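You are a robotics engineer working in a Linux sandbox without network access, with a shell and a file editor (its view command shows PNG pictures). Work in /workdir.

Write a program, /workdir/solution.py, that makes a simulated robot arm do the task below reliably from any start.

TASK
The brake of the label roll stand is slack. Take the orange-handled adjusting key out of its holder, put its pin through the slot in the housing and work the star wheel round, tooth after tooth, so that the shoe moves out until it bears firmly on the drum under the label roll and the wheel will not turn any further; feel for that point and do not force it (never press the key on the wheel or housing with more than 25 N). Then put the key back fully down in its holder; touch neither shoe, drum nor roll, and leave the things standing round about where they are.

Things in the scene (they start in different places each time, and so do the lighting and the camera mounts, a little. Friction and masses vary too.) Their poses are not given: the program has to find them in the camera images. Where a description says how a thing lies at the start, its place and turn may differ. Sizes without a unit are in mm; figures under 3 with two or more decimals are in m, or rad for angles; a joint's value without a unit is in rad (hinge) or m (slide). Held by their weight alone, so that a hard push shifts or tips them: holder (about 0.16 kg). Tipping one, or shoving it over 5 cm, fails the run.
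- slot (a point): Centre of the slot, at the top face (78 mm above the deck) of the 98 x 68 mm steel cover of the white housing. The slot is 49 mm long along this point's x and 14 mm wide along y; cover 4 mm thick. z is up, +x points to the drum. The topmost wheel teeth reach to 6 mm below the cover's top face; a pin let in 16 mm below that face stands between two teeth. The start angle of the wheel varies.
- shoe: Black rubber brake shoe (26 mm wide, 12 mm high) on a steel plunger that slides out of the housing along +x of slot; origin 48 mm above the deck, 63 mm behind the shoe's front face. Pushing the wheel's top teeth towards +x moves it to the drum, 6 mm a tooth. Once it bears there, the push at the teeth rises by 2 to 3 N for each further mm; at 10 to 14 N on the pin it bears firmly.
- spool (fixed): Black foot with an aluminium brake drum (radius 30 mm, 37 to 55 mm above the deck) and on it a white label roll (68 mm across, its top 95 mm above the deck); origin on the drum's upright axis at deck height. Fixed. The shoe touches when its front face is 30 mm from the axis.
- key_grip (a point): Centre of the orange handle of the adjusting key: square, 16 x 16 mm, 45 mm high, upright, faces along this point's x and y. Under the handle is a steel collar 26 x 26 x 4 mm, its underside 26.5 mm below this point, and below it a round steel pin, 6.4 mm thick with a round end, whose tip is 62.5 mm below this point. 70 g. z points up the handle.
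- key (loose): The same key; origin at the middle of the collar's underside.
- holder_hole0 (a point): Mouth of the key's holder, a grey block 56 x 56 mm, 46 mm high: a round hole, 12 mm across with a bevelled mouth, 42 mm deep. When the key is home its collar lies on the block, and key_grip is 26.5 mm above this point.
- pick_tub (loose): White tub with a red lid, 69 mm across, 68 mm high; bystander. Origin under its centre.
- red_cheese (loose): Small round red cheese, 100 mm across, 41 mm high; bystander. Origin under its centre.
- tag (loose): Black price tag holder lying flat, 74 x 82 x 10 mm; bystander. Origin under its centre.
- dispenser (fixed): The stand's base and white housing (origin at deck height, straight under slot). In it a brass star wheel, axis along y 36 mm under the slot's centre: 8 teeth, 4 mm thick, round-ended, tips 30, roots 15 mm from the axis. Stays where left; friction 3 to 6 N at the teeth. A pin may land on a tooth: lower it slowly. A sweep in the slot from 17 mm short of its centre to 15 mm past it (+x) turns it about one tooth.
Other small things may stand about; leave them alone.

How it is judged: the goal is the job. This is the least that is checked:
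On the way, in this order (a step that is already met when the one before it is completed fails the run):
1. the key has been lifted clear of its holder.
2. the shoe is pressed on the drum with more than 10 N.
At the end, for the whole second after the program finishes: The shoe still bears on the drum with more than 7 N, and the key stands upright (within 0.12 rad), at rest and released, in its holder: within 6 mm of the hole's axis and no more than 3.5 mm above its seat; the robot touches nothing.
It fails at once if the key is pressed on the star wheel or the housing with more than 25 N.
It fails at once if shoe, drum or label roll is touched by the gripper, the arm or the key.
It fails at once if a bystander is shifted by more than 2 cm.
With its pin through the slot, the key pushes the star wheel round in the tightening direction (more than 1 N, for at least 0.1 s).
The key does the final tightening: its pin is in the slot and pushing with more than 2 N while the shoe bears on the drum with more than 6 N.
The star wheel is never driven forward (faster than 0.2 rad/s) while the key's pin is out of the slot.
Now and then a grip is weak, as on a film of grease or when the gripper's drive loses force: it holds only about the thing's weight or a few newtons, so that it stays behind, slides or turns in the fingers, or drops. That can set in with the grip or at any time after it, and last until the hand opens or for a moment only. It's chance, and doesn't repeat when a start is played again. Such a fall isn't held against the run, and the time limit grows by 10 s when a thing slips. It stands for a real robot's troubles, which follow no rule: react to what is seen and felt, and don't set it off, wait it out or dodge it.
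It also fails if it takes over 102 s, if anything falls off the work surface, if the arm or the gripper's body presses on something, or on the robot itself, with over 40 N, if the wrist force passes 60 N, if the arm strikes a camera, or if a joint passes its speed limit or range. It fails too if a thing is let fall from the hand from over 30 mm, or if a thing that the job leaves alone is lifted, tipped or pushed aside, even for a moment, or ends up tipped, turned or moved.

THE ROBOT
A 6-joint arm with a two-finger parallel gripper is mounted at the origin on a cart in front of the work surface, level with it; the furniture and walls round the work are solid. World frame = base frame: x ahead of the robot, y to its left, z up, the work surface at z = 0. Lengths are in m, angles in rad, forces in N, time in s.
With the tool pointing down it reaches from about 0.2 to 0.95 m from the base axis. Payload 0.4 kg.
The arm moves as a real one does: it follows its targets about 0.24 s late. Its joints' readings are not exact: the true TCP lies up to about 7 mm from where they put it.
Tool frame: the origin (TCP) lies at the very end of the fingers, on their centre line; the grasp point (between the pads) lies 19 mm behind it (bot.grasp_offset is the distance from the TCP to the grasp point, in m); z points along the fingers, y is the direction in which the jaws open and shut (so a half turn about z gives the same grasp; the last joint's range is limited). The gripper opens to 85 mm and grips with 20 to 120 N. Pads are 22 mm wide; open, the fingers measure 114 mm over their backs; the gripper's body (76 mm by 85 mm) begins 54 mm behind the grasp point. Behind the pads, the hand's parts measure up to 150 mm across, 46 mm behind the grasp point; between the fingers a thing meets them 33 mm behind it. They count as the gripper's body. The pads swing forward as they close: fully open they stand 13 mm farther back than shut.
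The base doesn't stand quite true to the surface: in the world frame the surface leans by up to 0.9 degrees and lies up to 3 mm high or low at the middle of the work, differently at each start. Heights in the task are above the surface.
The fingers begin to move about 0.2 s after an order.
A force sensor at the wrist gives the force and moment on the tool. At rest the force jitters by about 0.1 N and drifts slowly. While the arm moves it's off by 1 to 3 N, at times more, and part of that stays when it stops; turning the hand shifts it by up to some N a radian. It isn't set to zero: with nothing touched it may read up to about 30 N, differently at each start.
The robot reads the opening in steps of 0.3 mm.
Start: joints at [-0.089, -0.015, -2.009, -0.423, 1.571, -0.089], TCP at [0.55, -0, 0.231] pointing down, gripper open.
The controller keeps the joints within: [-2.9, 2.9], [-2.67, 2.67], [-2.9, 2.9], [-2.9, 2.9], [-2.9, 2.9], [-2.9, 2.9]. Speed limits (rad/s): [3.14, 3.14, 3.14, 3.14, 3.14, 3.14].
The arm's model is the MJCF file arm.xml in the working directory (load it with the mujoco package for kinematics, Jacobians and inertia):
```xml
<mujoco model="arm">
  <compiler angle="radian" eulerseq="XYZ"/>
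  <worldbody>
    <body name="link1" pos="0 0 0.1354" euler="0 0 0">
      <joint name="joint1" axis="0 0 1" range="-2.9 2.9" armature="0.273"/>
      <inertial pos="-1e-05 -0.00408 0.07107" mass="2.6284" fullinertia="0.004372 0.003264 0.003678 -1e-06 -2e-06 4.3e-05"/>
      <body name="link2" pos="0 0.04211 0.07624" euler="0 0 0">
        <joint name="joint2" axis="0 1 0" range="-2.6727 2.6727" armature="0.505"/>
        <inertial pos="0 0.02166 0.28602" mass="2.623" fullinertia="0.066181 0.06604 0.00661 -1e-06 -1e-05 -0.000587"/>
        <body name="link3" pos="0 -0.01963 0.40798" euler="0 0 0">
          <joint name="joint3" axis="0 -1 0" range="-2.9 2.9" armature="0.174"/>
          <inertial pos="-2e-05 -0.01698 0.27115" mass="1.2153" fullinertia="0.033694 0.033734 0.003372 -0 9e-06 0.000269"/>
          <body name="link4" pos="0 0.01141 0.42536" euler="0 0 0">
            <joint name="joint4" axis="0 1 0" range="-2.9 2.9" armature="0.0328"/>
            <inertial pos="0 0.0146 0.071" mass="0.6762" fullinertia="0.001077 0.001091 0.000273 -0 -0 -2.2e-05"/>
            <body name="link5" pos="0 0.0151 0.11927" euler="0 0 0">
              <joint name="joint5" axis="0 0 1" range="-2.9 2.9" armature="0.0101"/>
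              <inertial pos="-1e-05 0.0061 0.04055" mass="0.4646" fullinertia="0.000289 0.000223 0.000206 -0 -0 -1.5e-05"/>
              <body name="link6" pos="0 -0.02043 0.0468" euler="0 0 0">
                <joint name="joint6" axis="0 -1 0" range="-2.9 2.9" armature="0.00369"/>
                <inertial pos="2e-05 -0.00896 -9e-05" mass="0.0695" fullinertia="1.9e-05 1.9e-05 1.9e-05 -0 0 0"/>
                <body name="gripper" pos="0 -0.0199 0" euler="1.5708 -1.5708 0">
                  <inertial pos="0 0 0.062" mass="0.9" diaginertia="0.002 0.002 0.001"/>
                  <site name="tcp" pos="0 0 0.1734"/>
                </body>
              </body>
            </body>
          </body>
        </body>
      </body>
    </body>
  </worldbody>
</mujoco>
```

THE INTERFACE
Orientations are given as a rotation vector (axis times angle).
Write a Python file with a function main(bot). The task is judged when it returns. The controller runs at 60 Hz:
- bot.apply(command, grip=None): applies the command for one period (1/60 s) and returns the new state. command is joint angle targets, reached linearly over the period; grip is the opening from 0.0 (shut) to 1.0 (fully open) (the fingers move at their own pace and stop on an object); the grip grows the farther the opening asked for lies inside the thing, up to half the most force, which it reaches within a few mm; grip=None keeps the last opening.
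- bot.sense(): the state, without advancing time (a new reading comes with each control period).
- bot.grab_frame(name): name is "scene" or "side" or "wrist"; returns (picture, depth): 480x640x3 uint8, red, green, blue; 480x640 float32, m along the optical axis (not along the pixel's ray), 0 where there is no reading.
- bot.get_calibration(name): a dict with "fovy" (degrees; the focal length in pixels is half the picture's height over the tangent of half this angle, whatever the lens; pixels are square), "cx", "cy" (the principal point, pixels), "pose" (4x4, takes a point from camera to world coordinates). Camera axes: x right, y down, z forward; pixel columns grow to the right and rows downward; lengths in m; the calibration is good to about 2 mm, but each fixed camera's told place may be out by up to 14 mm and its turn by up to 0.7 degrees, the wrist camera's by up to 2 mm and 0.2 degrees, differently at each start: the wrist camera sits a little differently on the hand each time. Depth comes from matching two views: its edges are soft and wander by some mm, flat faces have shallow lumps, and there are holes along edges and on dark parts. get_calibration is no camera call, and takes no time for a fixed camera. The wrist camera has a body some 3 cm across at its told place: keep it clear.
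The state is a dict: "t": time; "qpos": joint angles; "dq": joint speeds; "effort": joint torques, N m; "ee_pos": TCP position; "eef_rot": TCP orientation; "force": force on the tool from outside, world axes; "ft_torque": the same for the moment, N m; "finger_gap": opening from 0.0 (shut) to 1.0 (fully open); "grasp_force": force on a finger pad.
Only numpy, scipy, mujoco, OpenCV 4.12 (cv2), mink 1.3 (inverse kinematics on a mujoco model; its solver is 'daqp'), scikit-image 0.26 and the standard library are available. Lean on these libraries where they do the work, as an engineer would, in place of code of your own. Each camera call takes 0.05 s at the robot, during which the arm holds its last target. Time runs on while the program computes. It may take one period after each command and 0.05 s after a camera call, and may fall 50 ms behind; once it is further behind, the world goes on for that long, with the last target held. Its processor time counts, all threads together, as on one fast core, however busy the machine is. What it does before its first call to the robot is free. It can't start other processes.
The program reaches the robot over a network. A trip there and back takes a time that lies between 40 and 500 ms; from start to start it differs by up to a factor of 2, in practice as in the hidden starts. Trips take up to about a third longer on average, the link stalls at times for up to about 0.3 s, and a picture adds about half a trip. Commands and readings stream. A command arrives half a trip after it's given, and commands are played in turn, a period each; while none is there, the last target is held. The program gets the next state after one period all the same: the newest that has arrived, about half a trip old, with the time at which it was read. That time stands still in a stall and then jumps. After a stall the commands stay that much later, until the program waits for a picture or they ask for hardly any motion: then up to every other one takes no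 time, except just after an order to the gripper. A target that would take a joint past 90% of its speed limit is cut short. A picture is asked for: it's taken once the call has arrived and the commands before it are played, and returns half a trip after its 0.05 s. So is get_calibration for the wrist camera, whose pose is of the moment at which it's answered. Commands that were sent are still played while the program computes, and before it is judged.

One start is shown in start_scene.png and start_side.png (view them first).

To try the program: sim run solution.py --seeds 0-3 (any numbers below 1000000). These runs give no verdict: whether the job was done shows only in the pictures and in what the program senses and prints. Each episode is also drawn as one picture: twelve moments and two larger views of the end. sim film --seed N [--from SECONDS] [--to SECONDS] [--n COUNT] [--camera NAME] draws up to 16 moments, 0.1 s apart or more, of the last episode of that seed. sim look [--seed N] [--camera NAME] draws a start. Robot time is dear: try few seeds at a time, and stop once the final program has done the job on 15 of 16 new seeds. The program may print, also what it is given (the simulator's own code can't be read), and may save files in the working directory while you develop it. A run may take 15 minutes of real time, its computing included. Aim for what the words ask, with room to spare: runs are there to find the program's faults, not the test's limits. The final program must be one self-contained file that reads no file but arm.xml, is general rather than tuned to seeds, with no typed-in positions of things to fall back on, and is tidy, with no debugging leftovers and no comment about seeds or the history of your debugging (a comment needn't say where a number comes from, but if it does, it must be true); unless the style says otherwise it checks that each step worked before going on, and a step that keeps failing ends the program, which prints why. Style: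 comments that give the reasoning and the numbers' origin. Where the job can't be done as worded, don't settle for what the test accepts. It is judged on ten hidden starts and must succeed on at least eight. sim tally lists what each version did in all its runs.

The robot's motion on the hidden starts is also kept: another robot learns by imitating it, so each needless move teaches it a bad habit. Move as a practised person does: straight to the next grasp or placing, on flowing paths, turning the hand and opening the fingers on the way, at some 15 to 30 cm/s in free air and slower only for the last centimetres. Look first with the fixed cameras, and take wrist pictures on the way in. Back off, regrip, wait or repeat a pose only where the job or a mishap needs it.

View /workdir/start_scene.png

View /workdir/start_side.png

```bash
cd /workdir; ls -la; cat arm.xml; sim --help; nproc; python -V
```

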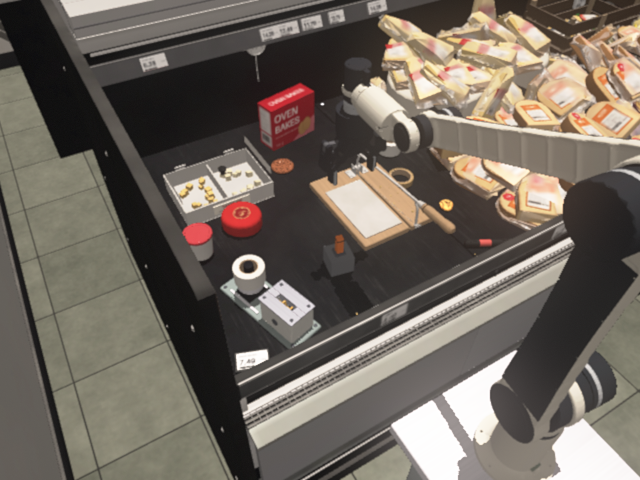

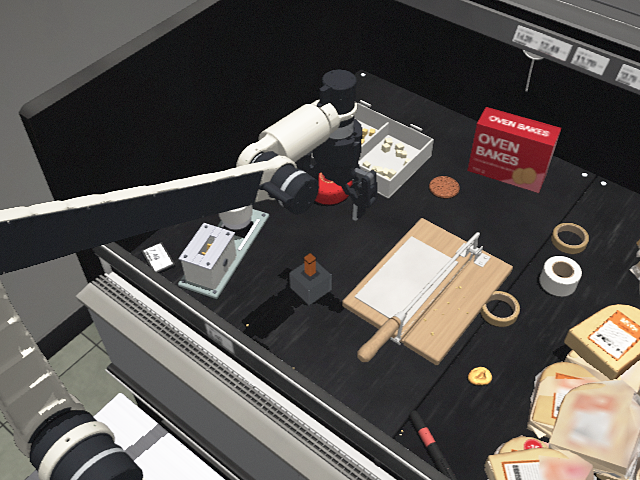

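```text
total 980
drwxr-xr-x  3 agent agent   4096 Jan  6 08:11 .
drwxr-xr-x 23 root  root    4096 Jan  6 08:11 ..
-rw-r--r--  1 agent agent   2070 Jan  1  1970 arm.xml
drwxr-xr-x  2 agent agent   4096 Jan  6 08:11 pics
-rw-r--r--  1 agent agent 429666 Jan  1  1970 start_scene.png
-rw-r--r--  1 agent agent 555301 Jan  1  1970 start_side.png
<mujoco model="arm">
  <compiler angle="radian" eulerseq="XYZ"/>
  <worldbody>
    <body name="link1" pos="0 0 0.1354" euler="0 0 0">
      <joint name="joint1" axis="0 0 1" range="-2.9 2.9" armature="0.273"/>
      <inertial pos="-1e-05 -0.00408 0.07107" mass="2.6284" fullinertia="0.004372 0.003264 0.003678 -1e-06 -2e-06 4.3e-05"/>
      <body name="link2" pos="0 0.04211 0.07624" euler="0 0 0">
        <joint name="joint2" axis="0 1 0" range="-2.6727 2.6727" armature="0.505"/>
        <inertial pos="0 0.02166 0.28602" mass="2.623" fullinertia="0.066181 0.06604 0.00661 -1e-06 -1e-05 -0.000587"/>
        <body name="link3" pos="0 -0.01963 0.40798" euler="0 0 0">
          <joint name="joint3" axis="0 -1 0" range="-2.9 2.9" armature="0.174"/>
          <inertial pos="-2e-05 -0.01698 0.27115" mass="1.2153" fullinertia="0.033694 0.033734 0.003372 -0 9e-06 0.000269"/>
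          <body name="link4" pos="0 0.01141 0.42536" euler="0 0 0">
            <joint name="joint4" axis="0 1 0" range="-2.9 2.9" armature="0.0328"/>
            <inertial pos="0 0.0146 0.071" mass="0.6762" fullinertia="0.001077 0.001091 0.000273 -0 -0 -2.2e-05"/>
            <body name="link5" pos="0 0.0151 0.11927" euler="0 0 0">
              <joint name="joint5" axis="0 0 1" range="-2.9 2.9" armature="0.0101"/>
              <inertial pos="-1e-05 0.0061 0.04055" mass="0.4646" fullinertia="0.000289 0.000223 0.000206 -0 -0 -1.5e-05"/>
              <body name="link6" pos="0 -0.02043 0.0468" euler="0 0 0">
                <joint name="joint6" axis="0 -1 0" range="-2.9 2.9" armature="0.00369"/>
                <inertial pos="2e-05 -0.00896 -9e-05" mass="0.0695" fullinertia="1.9e-05 1.9e-05 1.9e-05 -0 0 0"/>
                <body name="gripper" pos="0 -0.0199 0" euler="1.5708 -1.5708 0">
                  <inertial pos="0 0 0.062" mass="0.9" diaginertia="0.002 0.002 0.001"/>
                  <site name="tcp" pos="0 0 0.1734"/>
                </body>
              </body>
            </body>
          </body>
        </body>
      </body>
    </body>
  </worldbody>
</mujoco>usage: sim [-h] {run,look,film,tally} ...

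positional arguments:
  {run,look,film,tally}

options:
  -h, --help            show this help message and exit
4
Python 3.13.15
```

```bash
cd /workdir; for c in run look film tally; do sim $c --help; done; ls pics; for s in 1 2 3; do sim look --seed $s; done; sim look --seed 1 --camera wrist
```

```text
usage: sim run [-h] [--seeds SEEDS] [--film] program

positional arguments:
  program

options:
  -h, --help     show this help message and exit
  --seeds SEEDS
  --film
usage: sim look [-h] [--seed SEED] [--camera CAMERA]

options:
  -h, --help       show this help message and exit
  --seed SEED
  --camera CAMERA
usage: sim film [-h] [--seed SEED] [--from START] [--to STOP] [--n N]
                [--camera CAMERA]

options:
  -h, --help       show this help message and exit
  --seed SEED
  --from START
  --to STOP
  --n N
  --camera CAMERA
usage: sim tally [-h] [program]

positional arguments:
  program

options:
  -h, --help  show this help message and exit
picture: /workdir/pics/look_1.png
picture: /workdir/pics/look_2.png
picture: /workdir/pics/look_3.png
picture: /workdir/pics/look_4.png
```

View /workdir/pics/look_1.png

View /workdir/pics/look_2.png

View /workdir/pics/look_3.png

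View /workdir/pics/look_4.png

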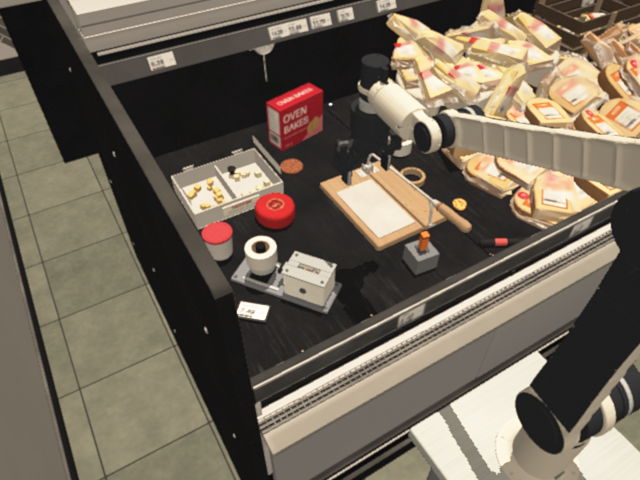

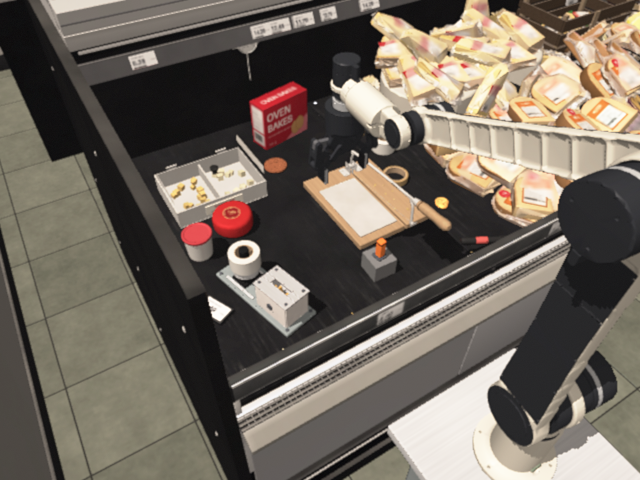

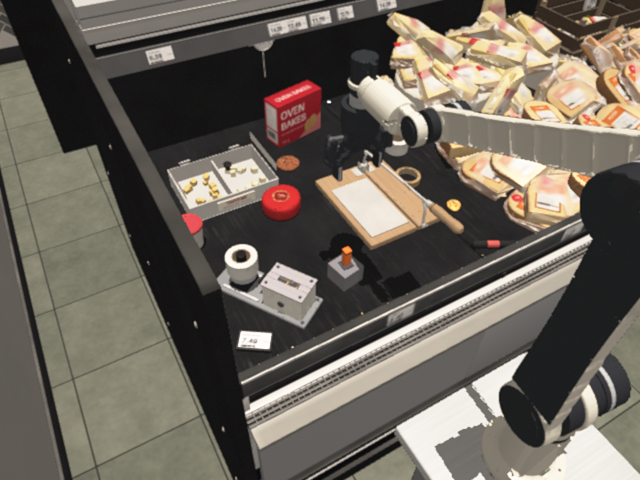

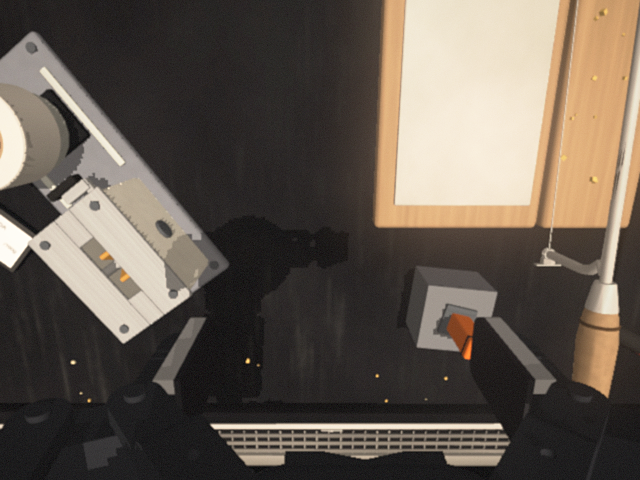

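```bash
mkdir -p /workdir/dev /workdir/data; cd /workdir; cat > dev/cap.py <<'E'
import numpy as np, pickle, time, os
def main(bot):
    d={}
    s=bot.sense(); print(s, bot.grasp_offset, [a for a in dir(bot) if a[0]!='_'])
    for n in ['scene','side','wrist']:
        t=bot.sense()['t']
        c=bot.get_calibration(n); t1=bot.sense()['t']
        f=bot.grab_frame(n); print(n,t,t1,bot.sense()['t'],c)
        d[n]=(f,c)
    d['s']=bot.sense()
    k=len([f for f in os.listdir('data') if f.startswith('cap')])
    pickle.dump(d,open('data/cap%d_%d.pkl'%(k,int(abs(c['pose'][0,3])*1e7)%1000),'wb'))
E
sim run dev/cap.py --seeds 0-3; ls data
```

```text
seed 0: ran (2.6 s, 0.05 s of it while the program computed)
  peaks (forces smoothed over 0.04 s; joint_speed as a share of its limit): {'wrist_N': 0.02, 'joint_speed': 0.0}
  printed:
    {'t': 0.0, 'qpos': array([-0.08749753, -0.01505089, -2.01219284, -0.41894674,  1.57360024,
           -0.08921829]), 'dq': array([ 5.85715844e-04, -8.45463176e-04, -1.20109315e-03,  5.47452499e-04,
           -5.99828012e-04, -6.09431983e-05]), 'effort': array([-9.44886585e-02, -1.68217633e+01,  1.35638181e+01, -2.83348010e+00,
           -3.81238587e-02,  9.48164944e-03]), 'ee_pos': array([0.54787309, 0.00171946, 0.2287157 ]), 'eef_rot': array([-3.13812575e+00, -2.68370343e-03,  1.11758562e-02]), 'force': array([  3.8993933 ,   7.26466993, -12.15365215]), 'ft_torque': array([ 0.13447599, -0.10752953, -0.02050135]), 'grasp_force': 0.0, 'finger_gap': 1.0000936768149882} 0.0187 ['PlanningError', 'apply', 'get_calibration', 'grab_frame', 'grasp_offset', 'sense']
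    scene 0.0 0.0 0.2667 {'fovy': 49.24525090885379, 'cx': 316.9915382849972, 'cy': 234.12465271221336, 'pose': array([[-0.54823652, -0.59483542,  0.58788395, -0.1355442 ],
           [-0.83580681,  0.41439413, -0.36014508,  0.47493964],
           [-0.0293886 , -0.6888021 , -0.72435349,  0.9146843 ],
           [ 0.        ,  0.        ,  0.        ,  1.        ]])}
    side 0.2667 0.2667 0.6417 {'fovy': 37.55868552207223, 'cx': 312.0601469548016, 'cy': 238.61600537405266, 'pose': array([[ 0.62693962, -0.59886814,  0.49830077, -0.09402238],
           [-0.77851678, -0.45753351,  0.42962159, -0.49864406],
           [-0.02929738, -0.65728231, -0.75307478,  1.05954585],
           [ 0.        ,  0.        ,  0.        ,  1.        ]])}
    wrist 0.6417 0.8667 1.1833 {'fovy': 57.98272574457998, 'cx': 315.67498002512207, 'cy': 240.28335778470063, 'pose': array([[ 0.00138044, -0.95569331, -0.29436098,  0.62158684],
           [-0.99999186, -0.00243559,  0.00321798,  0.01123843],
           [-0.00379235,  0.29435414, -0.95568889,  0.37078229],
           [ 0.        ,  0.        ,  0.        ,  1.        ]])}
seed 1: ran (3.18 s)
  peaks (forces smoothed over 0.04 s; joint_speed as a share of its limit): {'wrist_N': 0.02, 'joint_speed': 0.0}
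  printed:
    {'t': 0.0, 'qpos': array([-0.08910377, -0.01504308, -2.01221291, -0.4189265 ,  1.57063718,
           -0.08919584]), 'dq': array([-0.00019968, -0.0003881 , -0.0007967 ,  0.00033065,  0.00114729,
            0.00051807]), 'effort': array([  0.01730334, -16.66437063,  13.63937187,  -2.83923687,
             0.0211856 ,   0.02209424]), 'ee_pos': array([5.47806772e-01, 2.09733282e-04, 2.28696196e-01]), 'eef_rot': array([-3.14106646e+00, -1.45537965e-04,  1.16716216e-02]), 'force': array([ 1.01829635, -7.08958301, -3.1384074 ]), 'ft_torque': array([-0.0170372 ,  0.04850452, -0.10585139]), 'grasp_force': 0.0, 'finger_gap': 1.0000936768149882} 0.0187 ['PlanningError', 'apply', 'get_calibration', 'grab_frame', 'grasp_offset', 'sense']
    scene 0.0 0.0 0.3417 {'fovy': 49.24525090885379, 'cx': 316.9915382849972, 'cy': 234.12465271221336, 'pose': array([[-0.50482325, -0.62154039,  0.59903341, -0.10488   ],
           [-0.86322194,  0.36442346, -0.34934714,  0.50402769],
           [-0.00116847, -0.69345734, -0.72049674,  0.91147916],
           [ 0.        ,  0.        ,  0.        ,  1.        ]])}
    side 0.3417 0.3417 0.8833 {'fovy': 37.55868552207223, 'cx': 312.0601469548016, 'cy': 238.61600537405266, 'pose': array([[ 0.63247507, -0.61247067,  0.47418875, -0.06294857],
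           [-0.77444573, -0.48859031,  0.40188718, -0.484723  ],
           [-0.01446008, -0.62141708, -0.78334649,  1.09393843],
           [ 0.        ,  0.        ,  0.        ,  1.        ]])}
    wrist 0.8833 1.2333 1.7167 {'fovy': 57.98272574457998, 'cx': 315.67498002512207, 'cy': 240.28335778470063, 'pose': array([[-2.15317742e-04, -9.55607437e-01, -2.94642802e-01,
             6.21581150e-01],
           [-9.99999625e-01, -4.15541934e-05,  8.65546880e-04,
             1.00234745e-02],
           [-8.39366679e-04,  2.94642878e-01, -9.55607069e-01,
             3.70720292e-01],
           [ 0.00000000e+00,  0.00000000e+00,  0.00000000e+00,
             1.00000000e+00]])}
seed 2: ran (2.49 s, 0.05 s of it while the program computed)
  peaks (forces smoothed over 0.04 s; joint_speed as a share of its limit): {'wrist_N': 0.02, 'joint_speed': 0.0}
  printed:
    {'t': 0.0, 'qpos': array([-0.08747264, -0.01504402, -2.01219796, -0.41894763,  1.57363846,
           -0.08918877]), 'dq': array([-0.00074928, -0.00086496,  0.00107299, -0.00013457,  0.0002212 ,
           -0.00085201]), 'effort': array([ -0.1179927 , -16.91915644,  13.5467281 ,  -2.83158504,
            -0.04962244,  -0.01708834]), 'ee_pos': array([0.54787208, 0.00174138, 0.22870929]), 'eef_rot': array([-3.13808686e+00, -2.67616523e-03,  1.11879220e-02]), 'force': array([ -0.29360352,  -2.56676715, -10.47357025]), 'ft_torque': array([ 0.18054759, -0.01547972, -0.00040878]), 'grasp_force': 0.0, 'finger_gap': 1.0000936768149882} 0.0187 ['PlanningError', 'apply', 'get_calibration', 'grab_frame', 'grasp_offset', 'sense']
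    scene 0.0 0.0 0.3083 {'fovy': 49.24525090885379, 'cx': 316.9915382849972, 'cy': 234.12465271221336, 'pose': array([[-0.51499526, -0.6127331 ,  0.5994481 , -0.14541622],
           [-0.85705283,  0.38071256, -0.34715758,  0.47923718],
           [-0.01550248, -0.6925432 , -0.72120981,  0.91087543],
           [ 0.        ,  0.        ,  0.        ,  1.        ]])}
    side 0.3083 0.3083 0.6083 {'fovy': 37.55868552207223, 'cx': 312.0601469548016, 'cy': 238.61600537405266, 'pose': array([[ 0.64884232, -0.57158982,  0.50228351, -0.07204514],
           [-0.76065354, -0.4696626 ,  0.44813306, -0.49696145],
           [-0.02024451, -0.67283142, -0.73951879,  1.07390782],
           [ 0.        ,  0.        ,  0.        ,  1.        ]])}
    wrist 0.6083 0.8 1.1 {'fovy': 57.98272574457998, 'cx': 315.67498002512207, 'cy': 240.28335778470063, 'pose': array([[ 0.00138401, -0.95569526, -0.29435464,  0.62158936],
           [-0.99999168, -0.00245186,  0.00325875,  0.01124294],
           [-0.00383609,  0.29434768, -0.95569071,  0.37078164],
           [ 0.        ,  0.        ,  0.        ,  1.        ]])}
seed 3: ran (2.5 s, 0.07 s of it while the program computed)
  peaks (forces smoothed over 0.04 s; joint_speed as a share of its limit): {'wrist_N': 0.02, 'joint_speed': 0.0}
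  printed:
    {'t': 0.0, 'qpos': array([-0.08749862, -0.0150427 , -2.01219874, -0.4189515 ,  1.57351587,
           -0.08920026]), 'dq': array([-6.07301634e-04, -7.14725812e-05,  5.73540302e-04,  1.25922146e-04,
           -6.36000446e-04, -4.31124701e-04]), 'effort': array([-3.59963483e-02, -1.71596206e+01,  1.34699470e+01, -2.79470049e+00,
            4.66631936e-03, -3.40866674e-03]), 'ee_pos': array([0.54787038, 0.001701  , 0.22870871]), 'eef_rot': array([-3.13820896e+00, -2.65424108e-03,  1.12024585e-02]), 'force': array([3.47881354, 0.10128451, 0.55002991]), 'ft_torque': array([-0.00428732, -0.04846797,  0.01018995]), 'grasp_force': 0.0, 'finger_gap': 1.0000936768149882} 0.0187 ['PlanningError', 'apply', 'get_calibration', 'grab_frame', 'grasp_offset', 'sense']
    scene 0.0 0.0 0.3 {'fovy': 49.24525090885379, 'cx': 316.9915382849972, 'cy': 234.12465271221336, 'pose': array([[-0.48815429, -0.61963149,  0.61462362, -0.1443775 ],
           [-0.87272213,  0.34023419, -0.35013824,  0.49826801],
           [ 0.00784071, -0.70731712, -0.70685289,  0.90282707],
           [ 0.        ,  0.        ,  0.        ,  1.        ]])}
    side 0.3 0.3 0.5833 {'fovy': 37.55868552207223, 'cx': 312.0601469548016, 'cy': 238.61600537405266, 'pose': array([[ 0.66408638, -0.54250804,  0.51446506, -0.11083181],
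           [-0.74684797, -0.5133281 ,  0.42274386, -0.48925975],
           [ 0.03474743, -0.66496563, -0.74606523,  1.06533225],
           [ 0.        ,  0.        ,  0.        ,  1.        ]])}
    wrist 0.5833 0.8083 1.1167 {'fovy': 57.98272574457998, 'cx': 315.67498002512207, 'cy': 240.28335778470063, 'pose': array([[ 0.00136949, -0.95569428, -0.29435789,  0.62158972],
           [-0.99999223, -0.00239664,  0.00312875,  0.01122376],
           [-0.0036956 ,  0.29435132, -0.95569014,  0.37078583],
           [ 0.        ,  0.        ,  0.        ,  1.        ]])}
4 run
cap0_893.pkl
cap1_897.pkl
cap2_811.pkl
cap3_868.pkl
```

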